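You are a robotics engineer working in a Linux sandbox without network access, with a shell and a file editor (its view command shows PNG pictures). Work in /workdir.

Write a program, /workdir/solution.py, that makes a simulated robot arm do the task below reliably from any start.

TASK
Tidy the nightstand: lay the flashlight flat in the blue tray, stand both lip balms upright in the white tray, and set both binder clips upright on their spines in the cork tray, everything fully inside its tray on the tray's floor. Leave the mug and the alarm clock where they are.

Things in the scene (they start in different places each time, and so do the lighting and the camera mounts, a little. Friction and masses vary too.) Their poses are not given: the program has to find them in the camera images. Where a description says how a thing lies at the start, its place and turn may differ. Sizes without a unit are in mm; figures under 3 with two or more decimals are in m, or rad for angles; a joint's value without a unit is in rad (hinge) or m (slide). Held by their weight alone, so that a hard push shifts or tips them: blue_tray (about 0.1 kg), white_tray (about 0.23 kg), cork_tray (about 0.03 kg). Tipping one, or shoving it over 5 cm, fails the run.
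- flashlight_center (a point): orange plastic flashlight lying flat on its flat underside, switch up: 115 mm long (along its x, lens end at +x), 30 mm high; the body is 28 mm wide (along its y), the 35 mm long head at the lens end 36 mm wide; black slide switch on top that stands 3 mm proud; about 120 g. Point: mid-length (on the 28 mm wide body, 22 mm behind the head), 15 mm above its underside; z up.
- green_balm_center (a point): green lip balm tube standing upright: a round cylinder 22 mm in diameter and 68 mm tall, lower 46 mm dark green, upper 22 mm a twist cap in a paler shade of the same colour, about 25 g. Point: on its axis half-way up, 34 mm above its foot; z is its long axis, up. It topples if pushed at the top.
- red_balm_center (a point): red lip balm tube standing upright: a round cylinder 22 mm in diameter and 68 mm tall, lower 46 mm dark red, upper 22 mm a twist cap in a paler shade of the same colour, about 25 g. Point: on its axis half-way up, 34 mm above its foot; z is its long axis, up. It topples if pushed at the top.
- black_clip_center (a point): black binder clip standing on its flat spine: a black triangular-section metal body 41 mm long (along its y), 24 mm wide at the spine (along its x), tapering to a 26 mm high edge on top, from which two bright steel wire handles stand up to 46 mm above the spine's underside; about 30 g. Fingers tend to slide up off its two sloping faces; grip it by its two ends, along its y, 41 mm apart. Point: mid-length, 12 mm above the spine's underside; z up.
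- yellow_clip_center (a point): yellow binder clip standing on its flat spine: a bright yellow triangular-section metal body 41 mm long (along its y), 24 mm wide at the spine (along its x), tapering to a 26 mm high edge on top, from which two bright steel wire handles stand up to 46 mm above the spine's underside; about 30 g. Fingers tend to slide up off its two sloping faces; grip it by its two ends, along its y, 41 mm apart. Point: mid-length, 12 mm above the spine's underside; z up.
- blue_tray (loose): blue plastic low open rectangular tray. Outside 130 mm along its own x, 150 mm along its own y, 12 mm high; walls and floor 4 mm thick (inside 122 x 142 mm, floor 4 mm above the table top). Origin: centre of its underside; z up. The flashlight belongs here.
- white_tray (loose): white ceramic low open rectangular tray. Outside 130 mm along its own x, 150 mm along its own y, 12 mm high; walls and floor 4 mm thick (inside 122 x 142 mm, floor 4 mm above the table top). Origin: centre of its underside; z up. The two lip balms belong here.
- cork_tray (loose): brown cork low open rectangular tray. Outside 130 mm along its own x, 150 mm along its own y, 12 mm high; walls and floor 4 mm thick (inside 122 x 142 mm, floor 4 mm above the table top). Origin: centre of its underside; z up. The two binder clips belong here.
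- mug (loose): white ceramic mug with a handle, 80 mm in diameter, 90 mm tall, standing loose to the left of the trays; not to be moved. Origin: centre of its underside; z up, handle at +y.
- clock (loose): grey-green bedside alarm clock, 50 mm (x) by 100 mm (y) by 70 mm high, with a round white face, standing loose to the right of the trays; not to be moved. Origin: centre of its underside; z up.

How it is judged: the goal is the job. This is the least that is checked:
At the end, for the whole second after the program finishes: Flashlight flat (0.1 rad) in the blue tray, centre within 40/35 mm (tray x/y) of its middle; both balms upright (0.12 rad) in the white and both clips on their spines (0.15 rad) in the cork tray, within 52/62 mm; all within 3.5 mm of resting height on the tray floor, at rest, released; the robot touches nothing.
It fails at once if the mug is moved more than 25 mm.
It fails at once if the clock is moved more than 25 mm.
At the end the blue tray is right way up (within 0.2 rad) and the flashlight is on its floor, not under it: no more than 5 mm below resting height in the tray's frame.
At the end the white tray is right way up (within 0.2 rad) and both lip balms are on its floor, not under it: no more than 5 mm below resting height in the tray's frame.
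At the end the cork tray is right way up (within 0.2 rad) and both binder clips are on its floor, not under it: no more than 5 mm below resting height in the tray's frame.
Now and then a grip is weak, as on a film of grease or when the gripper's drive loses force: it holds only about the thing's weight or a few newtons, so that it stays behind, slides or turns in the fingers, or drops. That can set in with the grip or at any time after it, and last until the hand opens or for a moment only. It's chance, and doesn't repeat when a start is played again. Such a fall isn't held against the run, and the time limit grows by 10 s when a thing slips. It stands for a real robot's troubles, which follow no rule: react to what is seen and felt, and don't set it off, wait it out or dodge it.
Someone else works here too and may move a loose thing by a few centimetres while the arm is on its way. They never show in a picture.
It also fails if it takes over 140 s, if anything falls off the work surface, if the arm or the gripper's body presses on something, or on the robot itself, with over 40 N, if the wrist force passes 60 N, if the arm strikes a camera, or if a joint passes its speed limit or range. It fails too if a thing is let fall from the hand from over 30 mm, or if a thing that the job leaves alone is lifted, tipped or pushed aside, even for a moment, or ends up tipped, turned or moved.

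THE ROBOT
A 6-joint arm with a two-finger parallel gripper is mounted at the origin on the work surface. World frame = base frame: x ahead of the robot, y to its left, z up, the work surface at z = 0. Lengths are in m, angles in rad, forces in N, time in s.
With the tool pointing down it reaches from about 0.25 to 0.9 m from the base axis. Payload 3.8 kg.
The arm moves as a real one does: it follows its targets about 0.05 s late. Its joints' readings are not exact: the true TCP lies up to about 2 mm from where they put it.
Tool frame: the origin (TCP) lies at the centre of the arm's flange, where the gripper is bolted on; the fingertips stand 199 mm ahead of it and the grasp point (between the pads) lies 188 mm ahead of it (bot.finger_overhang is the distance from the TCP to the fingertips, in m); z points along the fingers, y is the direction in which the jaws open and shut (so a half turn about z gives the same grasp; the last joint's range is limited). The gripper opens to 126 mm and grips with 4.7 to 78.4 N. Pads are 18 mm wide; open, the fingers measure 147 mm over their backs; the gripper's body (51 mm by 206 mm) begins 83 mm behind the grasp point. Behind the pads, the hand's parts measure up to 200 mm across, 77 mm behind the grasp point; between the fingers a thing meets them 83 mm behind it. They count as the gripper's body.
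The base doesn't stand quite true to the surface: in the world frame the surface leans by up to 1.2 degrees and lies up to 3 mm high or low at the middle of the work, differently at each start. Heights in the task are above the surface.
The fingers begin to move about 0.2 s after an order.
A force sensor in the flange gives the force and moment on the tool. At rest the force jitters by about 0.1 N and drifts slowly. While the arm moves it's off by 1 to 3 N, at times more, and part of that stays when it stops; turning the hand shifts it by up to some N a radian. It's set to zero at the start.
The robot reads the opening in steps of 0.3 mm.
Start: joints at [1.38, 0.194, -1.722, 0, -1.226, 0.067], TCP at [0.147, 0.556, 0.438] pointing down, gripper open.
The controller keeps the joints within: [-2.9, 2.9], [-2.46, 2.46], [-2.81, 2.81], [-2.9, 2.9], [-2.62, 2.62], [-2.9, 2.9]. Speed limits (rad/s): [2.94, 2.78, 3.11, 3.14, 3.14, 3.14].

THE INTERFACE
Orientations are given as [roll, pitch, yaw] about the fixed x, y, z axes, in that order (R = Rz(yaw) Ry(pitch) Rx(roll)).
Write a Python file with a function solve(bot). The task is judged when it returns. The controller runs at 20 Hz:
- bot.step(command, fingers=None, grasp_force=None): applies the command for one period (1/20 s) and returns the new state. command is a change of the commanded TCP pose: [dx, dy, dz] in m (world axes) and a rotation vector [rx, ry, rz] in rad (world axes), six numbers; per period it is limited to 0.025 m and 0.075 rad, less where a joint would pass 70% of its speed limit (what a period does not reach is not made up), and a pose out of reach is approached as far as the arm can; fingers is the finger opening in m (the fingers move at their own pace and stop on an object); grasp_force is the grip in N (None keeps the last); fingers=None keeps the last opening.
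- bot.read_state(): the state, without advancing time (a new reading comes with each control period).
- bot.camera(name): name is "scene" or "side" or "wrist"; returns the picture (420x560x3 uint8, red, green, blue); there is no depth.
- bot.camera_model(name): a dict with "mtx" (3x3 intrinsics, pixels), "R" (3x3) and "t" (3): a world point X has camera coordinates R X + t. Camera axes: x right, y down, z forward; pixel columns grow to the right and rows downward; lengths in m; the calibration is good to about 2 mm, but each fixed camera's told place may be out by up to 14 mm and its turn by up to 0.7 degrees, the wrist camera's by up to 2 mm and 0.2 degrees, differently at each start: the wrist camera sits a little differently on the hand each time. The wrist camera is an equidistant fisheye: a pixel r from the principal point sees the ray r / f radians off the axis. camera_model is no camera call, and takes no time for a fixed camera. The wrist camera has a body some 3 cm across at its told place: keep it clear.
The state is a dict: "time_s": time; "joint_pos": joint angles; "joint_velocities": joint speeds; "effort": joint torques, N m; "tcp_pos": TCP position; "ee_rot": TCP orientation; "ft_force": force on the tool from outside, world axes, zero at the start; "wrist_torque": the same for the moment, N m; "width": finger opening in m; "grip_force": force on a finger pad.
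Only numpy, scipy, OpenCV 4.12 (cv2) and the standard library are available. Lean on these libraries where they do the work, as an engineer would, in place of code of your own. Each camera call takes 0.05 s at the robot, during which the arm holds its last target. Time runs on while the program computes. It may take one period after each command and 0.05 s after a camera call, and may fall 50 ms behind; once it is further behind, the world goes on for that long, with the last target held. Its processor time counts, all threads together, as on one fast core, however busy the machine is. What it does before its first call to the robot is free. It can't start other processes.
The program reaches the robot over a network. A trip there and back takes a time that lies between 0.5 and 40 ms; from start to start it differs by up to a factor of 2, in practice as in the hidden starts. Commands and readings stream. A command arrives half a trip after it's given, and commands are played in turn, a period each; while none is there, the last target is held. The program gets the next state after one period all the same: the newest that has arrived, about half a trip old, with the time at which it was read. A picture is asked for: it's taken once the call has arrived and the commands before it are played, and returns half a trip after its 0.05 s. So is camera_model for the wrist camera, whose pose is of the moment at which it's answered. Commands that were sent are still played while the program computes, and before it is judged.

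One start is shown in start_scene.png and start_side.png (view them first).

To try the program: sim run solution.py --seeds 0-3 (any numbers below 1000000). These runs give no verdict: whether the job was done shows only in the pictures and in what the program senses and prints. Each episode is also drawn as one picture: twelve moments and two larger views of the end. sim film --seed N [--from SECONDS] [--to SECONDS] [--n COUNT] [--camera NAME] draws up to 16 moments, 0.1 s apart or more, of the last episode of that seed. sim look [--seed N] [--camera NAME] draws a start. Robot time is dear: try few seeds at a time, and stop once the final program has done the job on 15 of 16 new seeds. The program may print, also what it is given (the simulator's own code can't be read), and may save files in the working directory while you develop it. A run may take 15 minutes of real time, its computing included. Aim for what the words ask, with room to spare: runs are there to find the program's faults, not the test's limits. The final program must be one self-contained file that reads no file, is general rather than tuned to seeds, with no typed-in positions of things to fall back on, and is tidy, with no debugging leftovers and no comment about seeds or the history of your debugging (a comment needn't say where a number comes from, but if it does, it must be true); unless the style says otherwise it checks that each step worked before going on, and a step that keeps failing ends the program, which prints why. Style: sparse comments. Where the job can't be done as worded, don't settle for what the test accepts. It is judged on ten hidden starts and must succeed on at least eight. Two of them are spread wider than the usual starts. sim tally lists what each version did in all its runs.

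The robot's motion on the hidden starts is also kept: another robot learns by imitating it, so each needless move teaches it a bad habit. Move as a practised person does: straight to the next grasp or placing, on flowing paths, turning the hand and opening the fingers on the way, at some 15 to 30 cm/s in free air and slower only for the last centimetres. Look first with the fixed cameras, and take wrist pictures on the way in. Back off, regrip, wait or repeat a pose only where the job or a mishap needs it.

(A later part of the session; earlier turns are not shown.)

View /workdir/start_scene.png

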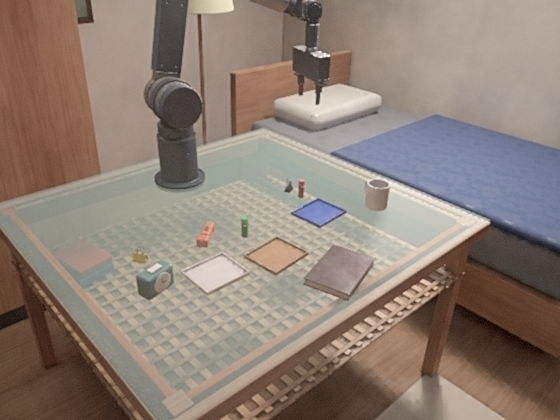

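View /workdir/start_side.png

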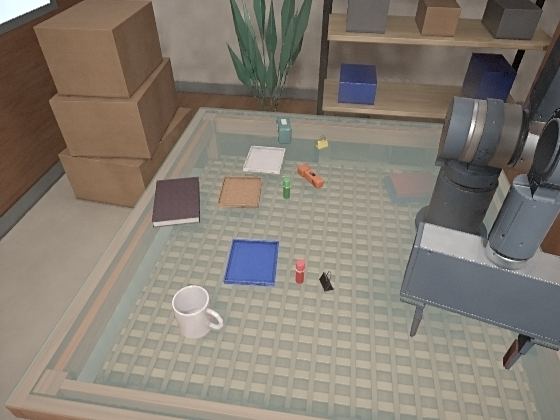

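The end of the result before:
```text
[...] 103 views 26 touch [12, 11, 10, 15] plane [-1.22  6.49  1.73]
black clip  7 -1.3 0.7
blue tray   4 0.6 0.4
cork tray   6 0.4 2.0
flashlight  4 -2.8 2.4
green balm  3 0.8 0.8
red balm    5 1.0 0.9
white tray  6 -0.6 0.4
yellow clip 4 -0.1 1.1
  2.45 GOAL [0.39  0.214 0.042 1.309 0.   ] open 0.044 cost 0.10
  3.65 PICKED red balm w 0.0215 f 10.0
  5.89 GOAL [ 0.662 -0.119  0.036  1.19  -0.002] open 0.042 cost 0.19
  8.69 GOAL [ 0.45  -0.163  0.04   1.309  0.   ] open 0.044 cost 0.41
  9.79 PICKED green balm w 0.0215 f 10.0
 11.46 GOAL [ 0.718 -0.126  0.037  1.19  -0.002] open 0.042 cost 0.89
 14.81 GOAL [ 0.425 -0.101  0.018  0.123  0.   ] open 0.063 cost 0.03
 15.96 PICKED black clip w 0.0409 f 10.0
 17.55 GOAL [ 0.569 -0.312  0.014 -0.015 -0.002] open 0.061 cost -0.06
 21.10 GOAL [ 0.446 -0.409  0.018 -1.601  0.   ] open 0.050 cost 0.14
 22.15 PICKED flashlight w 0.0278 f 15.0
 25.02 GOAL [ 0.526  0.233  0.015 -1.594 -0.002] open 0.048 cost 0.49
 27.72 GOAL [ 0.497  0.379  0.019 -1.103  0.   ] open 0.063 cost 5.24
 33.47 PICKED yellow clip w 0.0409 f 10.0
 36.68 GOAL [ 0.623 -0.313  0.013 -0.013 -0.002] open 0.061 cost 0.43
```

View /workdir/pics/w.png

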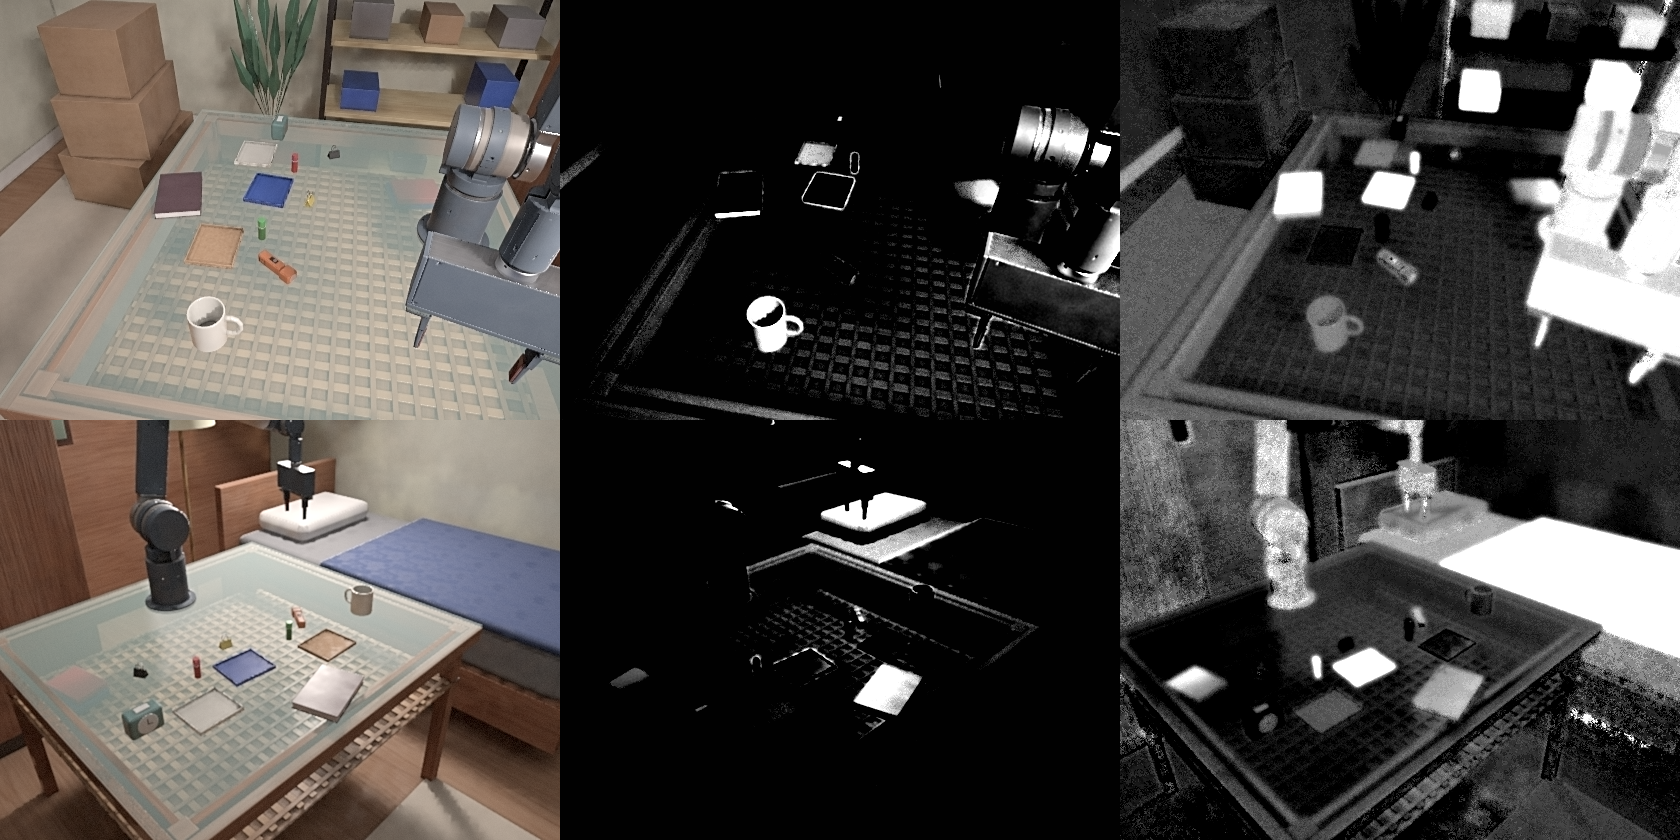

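```bash
cd /workdir && sed -n 1,720p solution.py
```

```bash
cd /workdir && sed -n '720,$p' solution.py; cat sv.py
```

```text
"""Tidy the nightstand: flashlight, lip balms and binder clips into their trays.

The fixed cameras give the layout. Wrist pictures taken on the move refine it by
fitting each body's outline, and every set-down ends on the force sensor.
"""
from collections import namedtuple
from itertools import permutations, product

import cv2
import numpy as np
from scipy.spatial.transform import Rotation

cv2.setNumThreads(1)

PERIOD = 0.05
GRASP_DEPTH = 0.188
TIP = 0.011
SHOULDER, UPPER_ARM, FOREARM, WRIST_LENGTH = 0.3096, 0.4598, 0.5157, 0.1487
ARM_OFFSET, WRIST_OFFSET = 0.0154, -0.054
TRAY_FLOOR = 0.004
TRAY_INSIDE = np.array([0.061, 0.071])
WORK_MIDDLE = np.array([0.55, 0.0])
WORK_HALF = np.array([0.38, 0.66])
CLUTTER_HEIGHT = 0.04
UP = np.array([0.0, 0.0, 1.0])
CORNERS = np.array(list(product((-1.0, 1.0), repeat=3)))
RAISE = np.array([0.0, 0.0, 1.0, 0.0, 0.0])

VIEW_TRUST = (0.7, 0.3)
CRUISE, CREEP_SPEED, ACCELERATION = 0.28, 0.015, 0.9
TURN_RADIUS, JOINT_SPEED = 0.2, 1.7
JOINT_LOW = np.array([-2.6, -1.0, -2.6, -1.7, -2.2, -2.6])
JOINT_HIGH = np.array([2.6, 1.6, -0.5, 1.7, -0.4, 2.6])
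MAX_PITCH = 1.15
FULL_OPENING = 0.126
TOUCH_FORCE, SEAT_FORCE, WEIGHT_RELIEF = 2.0, 4.0, 0.6
OVERTRAVEL = 0.01
LIFT = 0.028
LOOK_HEIGHT, LOOK_OPENING = 0.15, 0.08
SLIP_SAG = 0.018
MAX_MISHAPS = 5
TIME_LIMIT = 140.0
# (gap beside each pad, extra grip height, cost) for grasps in tight places
GRIP_COMPROMISES = [(0.011, 0, 0), (0.008, 0, 0.4), (0.011, 0.004, 0.6), (0.008, 0.004, 1.0),
                    (0.005, 0, 1.3), (0.009, 0.008, 1.5)]


class JobFailed(Exception):
    """The job cannot go on."""


class Mishap(Exception):
    """A step went wrong and can be tried again."""


# ---------------------------------------------------------------- geometry

def turn(axis, angle):
    vectors = np.outer(angle, np.eye(3)[axis])
    return Rotation.from_rotvec(vectors).as_matrix().reshape(*np.shape(angle), 3, 3)


def frame(rot, pos):
    pose = np.eye(4)
    pose[:3, :3], pose[:3, 3] = rot, pos
    return pose


def apply(pose, points):
    return np.asarray(points) @ pose[:3, :3].T + pose[:3, 3]


def norm(vectors):
    return np.sqrt(np.einsum("...i,...i", vectors, vectors))


def smoothstep(u):
    u = np.clip(u, 0, 1)
    return u * u * (3 - 2 * u)


def box(half, centre=(0, 0, 0), bevel=0.0):
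    cuts = bevel * (1 - np.eye(3)) if bevel else np.zeros((1, 3))
    return np.vstack([CORNERS * (half - cut) for cut in cuts]) + centre


def cylinder(radius, half_height):
    return np.array([(radius * np.cos(a), radius * np.sin(a), z)
                     for a in np.arange(16) * np.pi / 8 for z in (-half_height, half_height)])


def edge_points(solids):
    points = list(solids)
    for solid in solids:
        i, j = np.triu_indices(len(solid), 1)
        edges = ((abs(solid[i] - solid[j]) > 1e-6).sum(1) == 1) | (norm(solid[i] - solid[j]) < 0.03)
        points.append(np.linspace(solid[i[edges]], solid[j[edges]], 20).reshape(-1, 3))
    points = np.vstack(points)
    return points[np.unique(np.round(points / 0.008), axis=0, return_index=True)[1]]


def squared(hold):
    """A held thing's pose in tool axes, centred and squared up as the pads leave it."""
    axis = np.argmax(abs(hold[1, :2]))
    up, across = hold[:3, 2] * (1, 0, 1), np.array([0, np.sign(hold[1, axis]), 0])
    up /= norm(up)
    x, y = (np.cross(across, up), across) if axis else (across, np.cross(up, across))
    return frame(np.column_stack([x, y, up]), hold[:3, 3] * (1, 0, 1))


def hand_boxes(opening):
    """(half size, centre) of the hand's parts, in tool axes about the grasp point."""
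    boxes = [((0.0255, 0.103, 0.048), (0, 0, -0.14)), ((0.021, 0.103, 0.005), (0, 0, -0.088))]
    for side in (-1, 1):
        boxes += [((0.009, 0.0055, 0.028), (0, side * (opening / 2 + 0.0055), -0.017)),
                  ((0.011, 0.009, 0.02), (0, side * (opening / 2 + 0.011), -0.057)),
                  ((0.02, 0.02, 0.003), (0, side * (opening / 2 + 0.022), -0.08))]
    return boxes


def fingertip_depth(pitch):
    return TIP * np.cos(pitch) + 0.009 * abs(np.sin(pitch))


def hand_pose(q):
    """Frame at the grasp point for q = (x, y, z, yaw, pitch); pitch 0 points down."""
    q = np.asarray(q)
    pose = np.zeros(q.shape[:-1] + (4, 4))
    pose[..., :3, :3] = turn(2, q[..., 3]) @ turn(1, q[..., 4]) @ turn(0, np.pi)
    pose[..., :3, 3], pose[..., 3, 3] = q[..., :3], 1
    return pose


def joint_angles(q):
    """Elbow-up inverse kinematics for rows of q; the small wrist offset is iterated."""
    pose = hand_pose(q)
    rot = pose[:, :3, :3]
    wrist = pose[:, :3, 3] - (GRASP_DEPTH + WRIST_LENGTH) * rot[:, :, 2]
    axis = turn(2, np.arctan2(wrist[:, 1], wrist[:, 0]))[:, :, 1]
    for _ in range(4):
        x, y, z = (wrist - WRIST_OFFSET * axis - SHOULDER * UP).T
        r = np.sqrt(np.maximum(x * x + y * y - ARM_OFFSET ** 2, 1e-6))
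        base = np.arctan2(y, x) - np.arctan2(ARM_OFFSET, r)
        cosine = (r * r + z * z - UPPER_ARM ** 2 - FOREARM ** 2) / (2 * UPPER_ARM * FOREARM)
        bend = np.arccos(np.clip(cosine, -1, 1))
        lift = np.arctan2(r, z) - np.arctan2(FOREARM * np.sin(bend), UPPER_ARM + FOREARM * np.cos(bend))
        forearm = turn(2, base) @ turn(1, lift + bend)
        rest = forearm.transpose(0, 2, 1) @ rot @ turn(2, np.pi)
        roll = np.arctan2(rest[:, 1, 2], rest[:, 0, 2])
        axis = (forearm @ turn(2, roll))[:, :, 1]
    return np.stack([base, lift, -bend, roll, -np.arccos(np.clip(rest[:, 2, 2], -1, 1)),
                     np.arctan2(rest[:, 2, 1], -rest[:, 2, 0])], axis=1)


def arm_points(joints, hand):
    lift, reach = turn(2, joints[0]) @ turn(1, [joints[1], joints[1] - joints[2]])
    elbow = SHOULDER * UP + UPPER_ARM * lift[:, 2]
    return [np.zeros(3), SHOULDER * UP, elbow, elbow + FOREARM * reach[:, 2],
            apply(hand, -GRASP_DEPTH * UP)]


# ---------------------------------------------------------------- bodies

# Features f are log(R/G), log(B/G) and log brightness, each relative to the glass top.
# A colour's score is positive where it matches.
def cone(f, hue, spread, least):
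    along = f[..., 0] * np.cos(hue) + f[..., 1] * np.sin(hue)
    across = f[..., 1] * np.cos(hue) - f[..., 0] * np.sin(hue)
    return np.minimum(along - least, along * np.tan(spread) - abs(across)) / 0.05


def off_glass(f):
    return (0.5 * f[..., 0] + 0.87 * f[..., 1] - 0.035) / 0.025


def neutral(f, score):
    return np.minimum(score, (0.2 - norm(f[..., :2])) / 0.04)


def orange(f):
    # On a blue or cork floor, which its sides mirror, redness alone tells it from the floor.
    floor = np.quantile(f[::3, ::3, 0], 0.25)
    return (f[..., 0] - (floor + 0.44) / 2) / 0.06 if abs(floor) > 0.13 else cone(f, -0.44, 0.3, 0.27)


COLOURS = {
    "orange": orange,
    "red": lambda f: cone(f, 0.08, 0.3, 0.18),
    "green": lambda f: cone(f, -2.35, 0.5, 0.12),
    "yellow": lambda f: cone(f, -1.34, 0.38, 0.16),
    "black": lambda f: np.minimum((-0.3 - f[..., 2] - 3 * np.maximum(f[..., 0] - 0.08, 0)) / 0.15,
                                  (0.3 - norm(f[..., :2])) / 0.05),
    "blue": lambda f: cone(f, 1.85, 0.5, 0.13),
    "cork": lambda f: cone(f, -0.5, 0.45, 0.12),
    "white": lambda f: neutral(f, np.minimum(off_glass(f), 1.5) + np.minimum(f[..., 2] - 0.08, 0.25) / 0.14),
    "glaze": lambda f: neutral(f, 0.6 * off_glass(f) + np.maximum(abs(f[..., 2]) - 0.12, 0) / 0.12),
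    "glare": lambda f: neutral(f, off_glass(f) + np.maximum(abs(f[..., 2]) - 0.1, 0) / 0.15),
    "teal": lambda f: np.minimum((-0.09 - f[..., 0]) / 0.04, cone(f, 2.8, 0.55, 0.08)),
}


class Body:
    """A rigid body: convex parts that form its outline, and extra ones only to keep clear of."""

    cell = 0.004
    sure_merit = 0.8
    edge_reach = 10
    edge_inset = 0.7  # pixels by which rounded edges appear inside the model's
    yaws = np.arange(12) * np.pi / 12

    def __init__(self, name, colour, parts, extra=()):
        self.name, self.colour, self.parts = name, colour, parts
        self.hull = np.vstack([*parts, *extra])
        self.size = np.ptp(np.vstack(parts), axis=0)
        self.radius = norm(self.size) / 2
        self.cloud = edge_points([*parts, *extra])
        self.pose = None
        self.seen = False  # by the wrist camera
        self.upset = False  # may have slipped or fallen
        self.glaring = False
        self.levels = []

    @property
    def pos(self):
        return self.pose[:3, 3]

    @property
    def rot(self):
        return self.pose[:3, :3]

    def height(self, rot):
        return -(self.hull @ rot[2]).min()

    def covers(self, points):
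        offsets = (points - self.pos) * (1, 1, 0) @ self.rot
        return (abs(offsets) < self.size / 2 + 0.003).all(-1)

    def match(self, features):
        score = COLOURS[self.colour](features)
        if self.glaring:
            score = np.maximum(score, COLOURS["glare"](features))
        return np.clip(score, -1, 1).astype(np.float32)

    def standing(self):
        """Groups of rotations to search; the best of each group is fitted."""
        return [turn(2, self.yaws)]

    def fallen(self):
        return []

    def twins(self, pose):
        """Poses in the same place whose outline is easily mistaken for this one's."""
        return []

    def marks(self, view, pose):
        """Bonus for a pose that puts the body's markings where the picture has them."""
        return 0.0


class Tray(Body):
    cell = 0.005
    edge_reach = 18

    def __init__(self, colour):
        super().__init__(colour + " tray", colour, [box((0.065, 0.075, 0.006))],
                         [box((*TRAY_INSIDE, 0.006))])

    def standing(self):
        return list(turn(2, np.arange(-4, 14).reshape(2, 9) * np.pi / 18))

    def margin(self, points):
        """How far inside the walls each point is."""
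        return (TRAY_INSIDE - abs((points - self.pos) @ self.rot)[..., :2]).min(-1)


class Thing(Body):
    cell = 0.002
    force = 10.0

    def __init__(self, name, colour, tray, parts, extra=()):
        super().__init__(name, colour, parts, extra)
        self.tray = tray
        self.mishaps = 0

    @property
    def lean(self):
        return np.arccos(np.clip(self.pose[2, 2], -1, 1))

    @property
    def top(self):
        return apply(self.pose, self.hull)[:, 2].max()

    def in_place(self):
        return self.seen and self.lean < 0.1 and self.tray.margin(apply(self.pose, self.hull)).min() > 0

    def jaws(self):
        """Hand yaws, up to a half turn, that can grip it as it lies, and its width for them."""
        axis = 1 if abs(self.pose[2, 1]) < 0.7 else 0
        return [np.arctan2(self.pose[0, axis], -self.pose[1, axis])], self.widths[axis]


class Flashlight(Thing):
    cell = 0.003
    edge_inset = 1.0
    force = 15.0
    widths = (0.115, 0.028)
    grip_point = (0.004, 0, 0.006)
    berths = [((0, 0), np.pi / 2), ((0, 0), -np.pi / 2)]

    def __init__(self, tray):
        super().__init__("flashlight", "orange", tray,
                         [box((0.04, 0.014, 0.015), (-0.0175, 0, 0), 0.003),
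                          box((0.0175, 0.018, 0.015), (0.04, 0, 0), 0.003)])

    def fallen(self):
        return [turn(2, self.yaws) @ turn(0, roll) for roll in (np.pi / 2, -np.pi / 2, np.pi)]

    def twins(self, pose):
        return [frame(turn(2, np.pi) @ pose[:3, :3], pose[:3, 3])]

    def marks(self, view, pose):
        patch = np.linspace((-0.018, 0, 0.015), (-0.002, 0, 0.015), 8)
        misfit = 0.0
        for k, roll in enumerate(turn(0, np.arange(4) * np.pi / 2)):
            face = pose @ frame(roll, 0)
            features, clear = view.sample(view.project(apply(face, patch))[None])
            if face[:3, 2] @ view.towards_eye(pose[:3, 3]) > 0.45 and clear.any():
                misfit += abs((features[clear, 0] < 0.17).mean() - (k == 0))
        return -0.3 * misfit


class Balm(Thing):
    edge_inset = 0.55
    grip_point = (0, 0, 0.008)
    berths = list(product([(0, 0.031), (0, -0.031), (0.028, 0), (-0.028, 0)], np.arange(24) * np.pi / 12))

    def __init__(self, colour, tray):
        super().__init__(colour + " balm", colour, tray, [cylinder(0.011, 0.034)])

    def standing(self):
        return [[np.eye(3)]]

    def fallen(self):
        return [turn(2, self.yaws) @ turn(1, np.pi / 2)]

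    def twins(self, pose):
        return [pose @ frame(turn(0, np.pi), 0)] if pose[2, 2] < 0.5 else []

    def marks(self, view, pose):
        """A lying balm's cap is the paler end, set off by a silver ring."""
        side = (view.towards_eye(pose[:3, 3]) @ pose[:3, :3]) * (1, 1, 0)
        ends = np.outer((1, -1), np.linspace(0.005, 0.028, 47))[..., None] * UP
        features, clear = view.sample(view.project(apply(pose, ends + 0.011 * side / (norm(side) + 1e-9))))
        if pose[2, 2] > 0.5 or clear.mean(1).min() < 0.6:
            return 0.0
        pallor = features[..., 2] - norm(features[..., :2])
        ring = (pallor[:, 5:25] - np.maximum(pallor[:, :20], pallor[:, 10:30])).max(1)
        cap, foot = ring + 0.4 * np.median(pallor[:, 18:], axis=1)
        return np.clip(cap - foot, -0.2, 0.1) - 0.1

    def jaws(self):
        return (self.yaws if self.lean < 0.2 else [np.arctan2(self.pose[1, 2], self.pose[0, 2])]), 0.022


class Clip(Thing):
    sure_merit = np.inf  # from above it has much the same outline standing or lying
    edge_inset = 0.0
    widths = (0.02, 0.041)
    grip_point = (0, 0, 0.008)
    berths = [((side * 0.027 * np.cos(a), side * 0.03 * np.sin(a)), a)
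              for side in (-1, 1) for a in np.arange(4) * np.pi / 2]

    def __init__(self, colour, tray):
        wedge = np.array([(sx * x, sy * 0.0205, z) for sx in (-1, 1) for sy in (-1, 1)
                          for x, z in ((0.012, -0.012), (0.0025, 0.015))])
        super().__init__(colour + " clip", colour, tray, [wedge],
                         [box((0.006, 0.011, 0.01), (0, 0, 0.024))])

    def fallen(self):
        return [turn(2, self.yaws) @ turn(1, tip) for tip in (-1.75, 1.75)]

    def marks(self, view, pose):
        """Handles that stick out beyond the outline must show as thin lines."""
        wire = [(sx * x, sy * y, z) for sx in (-1, 1) for sy in (-1, 1)
                for x, y, z in ((0.004, 0.009, 0.023), (0.0045, 0.007, 0.028), (0.005, 0.003, 0.033))]
        pixels = view.project(apply(pose, wire))
        wedge = cv2.convexHull(view.project(apply(pose, self.parts[0])).astype(np.float32))
        features, clear = view.sample(pixels[:, None] + list(product(range(-2, 3), repeat=2)))
        free = clear.all(1) & [cv2.pointPolygonTest(wedge, tuple(p), True) < -5 for p in pixels]
        return np.mean(free * np.where(np.ptp(features[..., 2], axis=1) > 0.25, 0.2, -0.3))


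# ---------------------------------------------------------------- vision

PLAIN_EDGE = 0.09
LOG_LEVELS = np.log(np.arange(256, dtype=np.float32) + 8)
TO_FEATURES = np.array([[1, -1, 0], [0, -1, 1], [1 / 3, 1 / 3, 1 / 3]], np.float32)


def grid(centre, half, cell, z):
    nx, ny = np.ceil(np.broadcast_to(half, 2) / cell).astype(int)
< truncated lines 402-424 >
...lf.sample(self.project(grid(WORK_MIDDLE, 0.8 * WORK_HALF, 0.013, 0)))
        features = features[clear]
        if len(features) > 30:
            # The glass is the greenest large surface.
            tint = off_glass(features)
            self.glass = np.median(features[tint < np.quantile(tint, 0.25) + 1.2], axis=0)

    def towards_eye(self, point):
        return (self.eye - point) / norm(self.eye - point)

    def rays(self, points):
        local = apply(self.to_camera, points)
        return local[..., :2] / np.maximum(local[..., 2:], 0.005)

    def project(self, points):
        rays = self.rays(points)
        if self.fisheye:
            r = norm(rays)[..., None] + 1e-9
            rays = rays * (np.arctan(r) / r)
        return rays * self.mtx[0, 0] + self.mtx[:2, 2]

    def sample(self, pixels):
        pixels = pixels.astype(np.float32)
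        features = cv2.remap(self.features, pixels, None, cv2.INTER_LINEAR,
                             borderMode=cv2.BORDER_REPLICATE)
        return features - self.glass, cv2.remap(self.clear, pixels, None, cv2.INTER_NEAREST) > 0

    def rim(self, points):
        return cv2.convexHull(self.rays(points).astype(np.float32), returnPoints=False)[:, 0]

    def hide(self, points, margin):
        rim = points[self.rim(points)]
        edge = np.linspace(rim, np.roll(rim, -1, 0), 12, axis=1).reshape(-1, 3)
        polygon = np.round(self.project(edge)).astype(np.int32)
        cv2.fillPoly(self.clear, [polygon], 0)
        cv2.polylines(self.clear, [polygon], True, 0, 2 * margin)


def search(view, body, centre, reach, rots, support):
    """Slide the body's silhouettes over the picture; return the best (score, pose)."""
    z = support + body.height(np.eye(3))
    origin = np.array([centre[0], centre[1], z])
    shadows = []
    for rot in rots:
        pose = frame(rot, (centre[0], centre[1], support + body.height(rot)))
        rays = [apply(pose, part) - view.eye for part in body.parts]
        hits = [view.eye + r * (z - view.eye[2]) / np.minimum(r[:, 2:], -0.02) for r in rays]
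        shadows.append([np.clip((hit - origin)[:, :2], -0.2, 0.2) / body.cell for hit in hits])
    pad = np.ceil(abs(np.vstack(sum(shadows, []))).max(0)).astype(int) + 3
    span = int(reach / body.cell)
    features, clear = view.sample(view.project(grid(centre, (pad + span - 0.5) * body.cell, body.cell, z)))
    evidence = (body.match(features) + 0.6) / np.float32(1.6) * clear
    found = []
    for rot, shadow in zip(rots, shadows):
        inside = np.zeros(2 * pad + 1, np.float32)
        for part in shadow:
            draw_hull(inside, (part + pad)[:, ::-1])
        ring = cv2.dilate(inside, np.ones((5, 5))) - inside
        scores = cv2.matchTemplate(evidence, inside / inside.sum() - ring / ring.sum(), cv2.TM_CCORR)
        _, best, _, (j, i) = cv2.minMaxLoc(scores)
        xy = origin[:2] + (np.array([i, j]) - span) * body.cell
        found.append((best / 1.25, frame(rot, (*xy, support + body.height(rot)))))
    return max(found, key=lambda entry: entry[0])


def likely_spots(views, body, allowed):
    """Where on the table the views agree on a patch of the body's colour and size."""
    cell = 0.006
    points = grid(WORK_MIDDLE, WORK_HALF, cell, body.height(np.eye(3)))
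    size = int(np.sqrt(body.size[:2].prod()) * 0.85 / cell) | 1
    slack = cv2.getStructuringElement(cv2.MORPH_ELLIPSE, (11, 11))
    total = 0
    for view in views:
        features, clear = view.sample(view.project(points))
        evidence = np.maximum(body.match(features), 0) * clear
        peak = cv2.blur(evidence, (size, size)) - cv2.blur(evidence, (2 * size + 7, 2 * size + 7))
        total = total + np.sqrt(np.maximum(cv2.dilate(peak, slack), 0)) + 0.3 * peak
    total = total * allowed(points)
    least = max(0.6 * total.max(), 0.1)
    spots = []
    while len(spots) < 3 and total.max() > least:
        spots.append(points.reshape(-1, 3)[np.argmax(total), :2].astype(float))
        total[norm(points[..., :2] - spots[-1]) < 0.06 + body.radius / 2] = 0
    return spots


def outline(view, body, pose, count=64):
    """Points on the silhouette, in body axes, and their outward normals in the picture."""
    parts = [apply(pose, part) for part in body.parts]
    rims = [view.rim(part) for part in parts]
    points, ahead = [], []
    for k, rim in enumerate(rims):
        loop = body.parts[k][np.append(rim, rim[0])]
        arc = np.append(0, np.cumsum(norm(np.diff(view.rays(apply(pose, loop)), axis=0))))
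        at = np.interp((np.arange(count) + 0.5) / count * arc[-1], arc, np.arange(len(loop)))
        edge = np.diff(loop, axis=0)[at.astype(int)]
        spots = loop[at.astype(int)] + edge * (at % 1)[:, None]
        keep = np.ones(count, bool)
        for other in set(range(len(parts))) - {k}:
            polygon = view.rays(parts[other][rims[other]]).astype(np.float32)
            keep &= [cv2.pointPolygonTest(polygon, tuple(ray), True) < -0.008
                     for ray in view.rays(apply(pose, spots))]
        points.append(spots[keep])
        ahead.append((spots + 0.01 * edge)[keep])
    points = np.vstack(points)
    tangent = view.project(apply(pose, np.vstack(ahead))) - view.project(apply(pose, points))
    return points, tangent[:, ::-1] * (1, -1) / norm(tangent)[:, None]


class Sighting:
    """Edges found in one view along the normals of a body's expected outline."""

    def __init__(self, view, body, pose, reach):
        points, normals = outline(view, body, pose)
        pixels = view.project(apply(pose, points))
        steps = np.arange(-reach - 4, reach + 5)
        features, clear = view.sample(pixels[:, None] + steps[:, None] * normals[:, None])
        inward = np.array([[1, 1, 1, 1, 0, -1, -1, -1, -1]], np.float32) / 8
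        match = body.match(features)
        if isinstance(body, Tray):
            # Only the outermost edge counts: a shaded inner wall makes a second one.
            solid = np.where(clear, np.minimum(match, np.roll(match, 1, axis=1)), np.float32(-1))
            match = np.maximum(match, np.maximum.accumulate(solid[:, ::-1], axis=1)[:, ::-1])
        change = cv2.filter2D(match, -1, inward)[:, 4:-4]
        colours = np.exp(0.7 * features @ np.linalg.inv(TO_FEATURES).T)
        slope = norm(np.gradient(colours, axis=1))[:, 3:-3]
        # Glossy sides seen at a glancing angle lose their colour, so a plain strong edge also counts.
        beyond = cv2.filter2D(match, -1, np.maximum(-2 * inward, 0))[:, 4:-4]
        plain = (slope[:, 1:-1] > PLAIN_EDGE) & (beyond < -0.5) & isinstance(body, Thing)
        strength = (np.maximum(change - 0.1, 0) + 0.35 * plain) * np.sqrt(slope[:, 1:-1])
        best = np.argmax(strength * (1 - 0.3 * (steps[4:-4] / reach) ** 2), axis=1)
        rows = np.arange(len(best))
        a, b, c = (slope[rows, best + k] for k in range(3))
        offset = best - reach + np.clip((c - a) / np.maximum(2 * (2 * b - a - c), 1e-3), -0.8, 0.8)
        in_view = clear[:, reach + 2:reach + 8].all(1)
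        coloured = change[rows, best] > 0.25
        found = in_view & (coloured | plain[rows, best]) & clear[rows, best + 2] & clear[rows, best + 7]
        self.weights = np.where(coloured, 1.0, 0.75)[found]
        self.view, self.visible, self.expected = view, in_view.mean(), max(in_view.sum(), 16)
        self.points, self.normals = points[found], normals[found]
        self.pixels = (pixels + (offset[:, None] + body.edge_inset) * normals)[found]

    def errors(self, world_points):
        return ((self.view.project(world_points) - self.pixels) * self.normals).sum(-1)

    def agreement(self, pose, within=2.0):
        return (abs(self.errors(apply(pose, self.points))) < within) @ self.weights / self.expected


def overlap(view, body, poses):
    """For each pose, how well its silhouette covers the body's colour around it."""
    shapes = [[view.project(apply(pose, part)) for part in body.parts] for pose in poses]
    corners = np.vstack(sum(shapes, []))
    size = np.array(view.clear.shape[::-1])
    low = np.clip(corners.min(0) - 25, 0, size - 2).astype(int)
    high = np.clip(corners.max(0) + 25, low + 2, size).astype(int)
    window = np.s_[low[1]:high[1]:2, low[0]:high[0]:2]
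    clear = view.clear[window] > 0
    colour = (body.match(view.features[window] - view.glass) > 0) & clear
    scores = []
    for shape in shapes:
        inside = np.zeros(clear.shape, np.uint8)
        for part in shape:
            draw_hull(inside, (part - low) / 2)
        scores.append(inside[colour].sum() / (colour.sum() + 0.4 * inside[clear & ~colour].sum() + 1))
    return np.array(scores)


def adjust(sighting, pose, prior, stiffness, scale=1.0):
    """Robust Gauss-Newton fit of a pose to edges, held towards a prior in shift and turn."""
    for _ in range(3):
        away = np.append(pose[:3, 3] - prior[:3, 3], cv2.Rodrigues(pose[:3, :3] @ prior[:3, :3].T)[0])
        points = apply(pose, sighting.points)
        errors = sighting.errors(points + 1e-5 * np.eye(4, 3, -1)[:, None])
        shift = (errors[1:] - errors[0]).T / 1e-5
        jacobian = np.hstack([shift, np.cross(points - pose[:3, 3], shift)])
        weighted = jacobian.T * (0.25 / (scale ** 2 + errors[0] ** 2))
        step = -np.linalg.solve(stiffness + weighted @ jacobian, stiffness @ away + weighted @ errors[0])
        pose = frame(cv2.Rodrigues(step[3:])[0] @ pose[:3, :3], pose[:3, 3] + step[:3])
    return pose


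def tolerance(shift, rotation, axes=np.eye(3)):
    both = np.kron(np.eye(2), axes)
    return both / np.square([*shift, *rotation]) @ both.T


SEATED = tolerance((0.02, 0.02, 1e-4), (1e-4, 1e-4, 0.3))
LEVEL = tolerance((0.02, 0.02, 0.005), (1e-4, 1e-4, 0.3))
ASKEW = tolerance((0.02, 0.02, 0.004), (0.1, 0.1, 0.3))

Fit = namedtuple("Fit", "quality pose sighting")


def fit(view, body, prior, stiffness):
    pose = prior
    for reach, scale in ((body.edge_reach, 3.0), (5, 1.5), (3, 1.0)):
        sighting = Sighting(view, body, pose, reach)
        pose = adjust(sighting, pose, prior, stiffness, scale)
    return Fit(sighting.agreement(pose), pose, sighting)


# ---------------------------------------------------------------- world model

class World:
    def __init__(self):
        blue, white, cork = self.trays = [Tray("blue"), Tray("white"), Tray("cork")]
        self.things = [Flashlight(blue), Balm("green", white), Balm("red", white),
                       Clip("yellow", cork), Clip("black", cork)]
        # The extra solids cover the handle and the fixed cameras' error.
        self.mug = Body("mug", "glaze", [cylinder(0.04, 0.045)],
                        [cylinder(0.056, 0.045), cylinder(0.078, 0.03)])
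        self.mug.yaws = [0.0]
        self.clock = Body("clock", "teal", [box((0.025, 0.05, 0.035))], [box((0.04, 0.065, 0.035))])
        self.bodies = [*self.trays, self.mug, self.clock, *self.things]
        self.plane = np.zeros(3)
        self.view_errors = np.zeros((2, 2))
        self.corrections = []
        self.climbs = []
        self.clutter = np.zeros((0, 3))

    def ground(self, pos):
        return self.plane[0] + (pos[..., :2] - WORK_MIDDLE) @ self.plane[1:]

    def support(self, body, pos):
        point = np.append(pos[:2], 0)
        in_tray = body in self.things and any(tray.margin(point) > 0 for tray in self.trays)
        return self.ground(pos) + TRAY_FLOOR * in_tray

    def seat(self, body, pose):
        rot, pos = pose[:3, :3], pose[:3, 3]
        return frame(rot, (*pos[:2], self.support(body, pos) + body.height(rot)))

    def fit_plane(self):
        rows, values = list(np.diag([1 / 0.003, 1 / 0.012, 1 / 0.012])), [0, 0, 0]
        for body in self.bodies:
            if body.levels:
                x, y, z = np.median(body.levels, axis=0)
                sigma = (0.001 if body in self.trays else 0.002) * (1 + 1 / len(body.levels))
                rows.append(np.append(1, (x, y) - WORK_MIDDLE) / sigma)
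                values.append(z / sigma)
        for climb in self.climbs:
            rows.append(np.append(0, climb[:2]) / 0.0015)
            values.append(climb[2] / 0.0015)
        before = [self.ground(body.pos) for body in self.bodies]
        self.plane = np.linalg.lstsq(np.array(rows), values, rcond=None)[0]
        for body, level in zip(self.bodies, before):
            body.pose[2, 3] += self.ground(body.pos) - level

    def note_contact(self, start, end):
        """A thing lifted from the table at start touched a tray's floor at end."""
        climb = end - start - TRAY_FLOOR * UP
        if abs(climb[2] - self.ground(end) + self.ground(start)) < 0.007:
            self.climbs.append(climb)
            self.fit_plane()

    def may_be_at(self, body, points):
        if body is self.mug:
            return points[..., 1] > max(tray.pos[1] for tray in self.trays) + 0.08
        if body is self.clock:
            return points[..., 1] < min(tray.pos[1] for tray in self.trays) - 0.08
        free = np.ones(points.shape[:-1], bool)
        for other in self.bodies if body in self.things else []:
            if other is not body and other.pose is not None and not (body.upset and other in self.trays):
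                free &= ~other.covers(points)
        return free

    def spot(self, views, body):
        """Best (score, pose) in each view at the place the views support most, or None."""
        rots = np.concatenate(body.standing() + (body.fallen()[:1] if body.upset else []))
        options = [[search(view, body, xy, 0.055, rots, self.ground(xy)) for view in views]
                   for xy in likely_spots(views, body, lambda points: self.may_be_at(body, points))]
        hits = max(options, key=lambda option: sum(score for score, _ in option), default=None)
        return hits if hits and max(score for score, _ in hits) > (0.25 if body in self.things else 0.1) else None

    def adopt(self, body, hits):
        k = np.argmax([trust * score for trust, (score, _) in zip(VIEW_TRUST, hits)])
        clearest = max(hits, key=lambda hit: hit[0]) if body in self.trays else hits[k]
        body.pose = frame(clearest[1][:3, :3], hits[k][1][:3, 3] - np.append(self.view_errors[k], 0))
        body.seen = False

    def survey(self, views):
        found = {}
        for body in self.bodies:
            found[body] = self.spot(views, body)
            if found[body] is None:
                raise JobFailed(f"the {body.name} is not in the fixed cameras' pictures")
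            self.adopt(body, found[body])
            for view, (score, pose) in zip(views, found[body]):
                if body.colour in ("cork", "teal", "orange") and score > 0.1:
                    view.hide(apply(pose, np.vstack(body.parts)), 1)
        gap = np.median([(a[1] - b[1])[:2, 3] for a, b in found.values()], axis=0)
        self.view_errors = np.array([gap * VIEW_TRUST[1], -gap * VIEW_TRUST[0]])
        for body, hits in found.items():
            self.adopt(body, hits)
        self.map_clutter(views)
```

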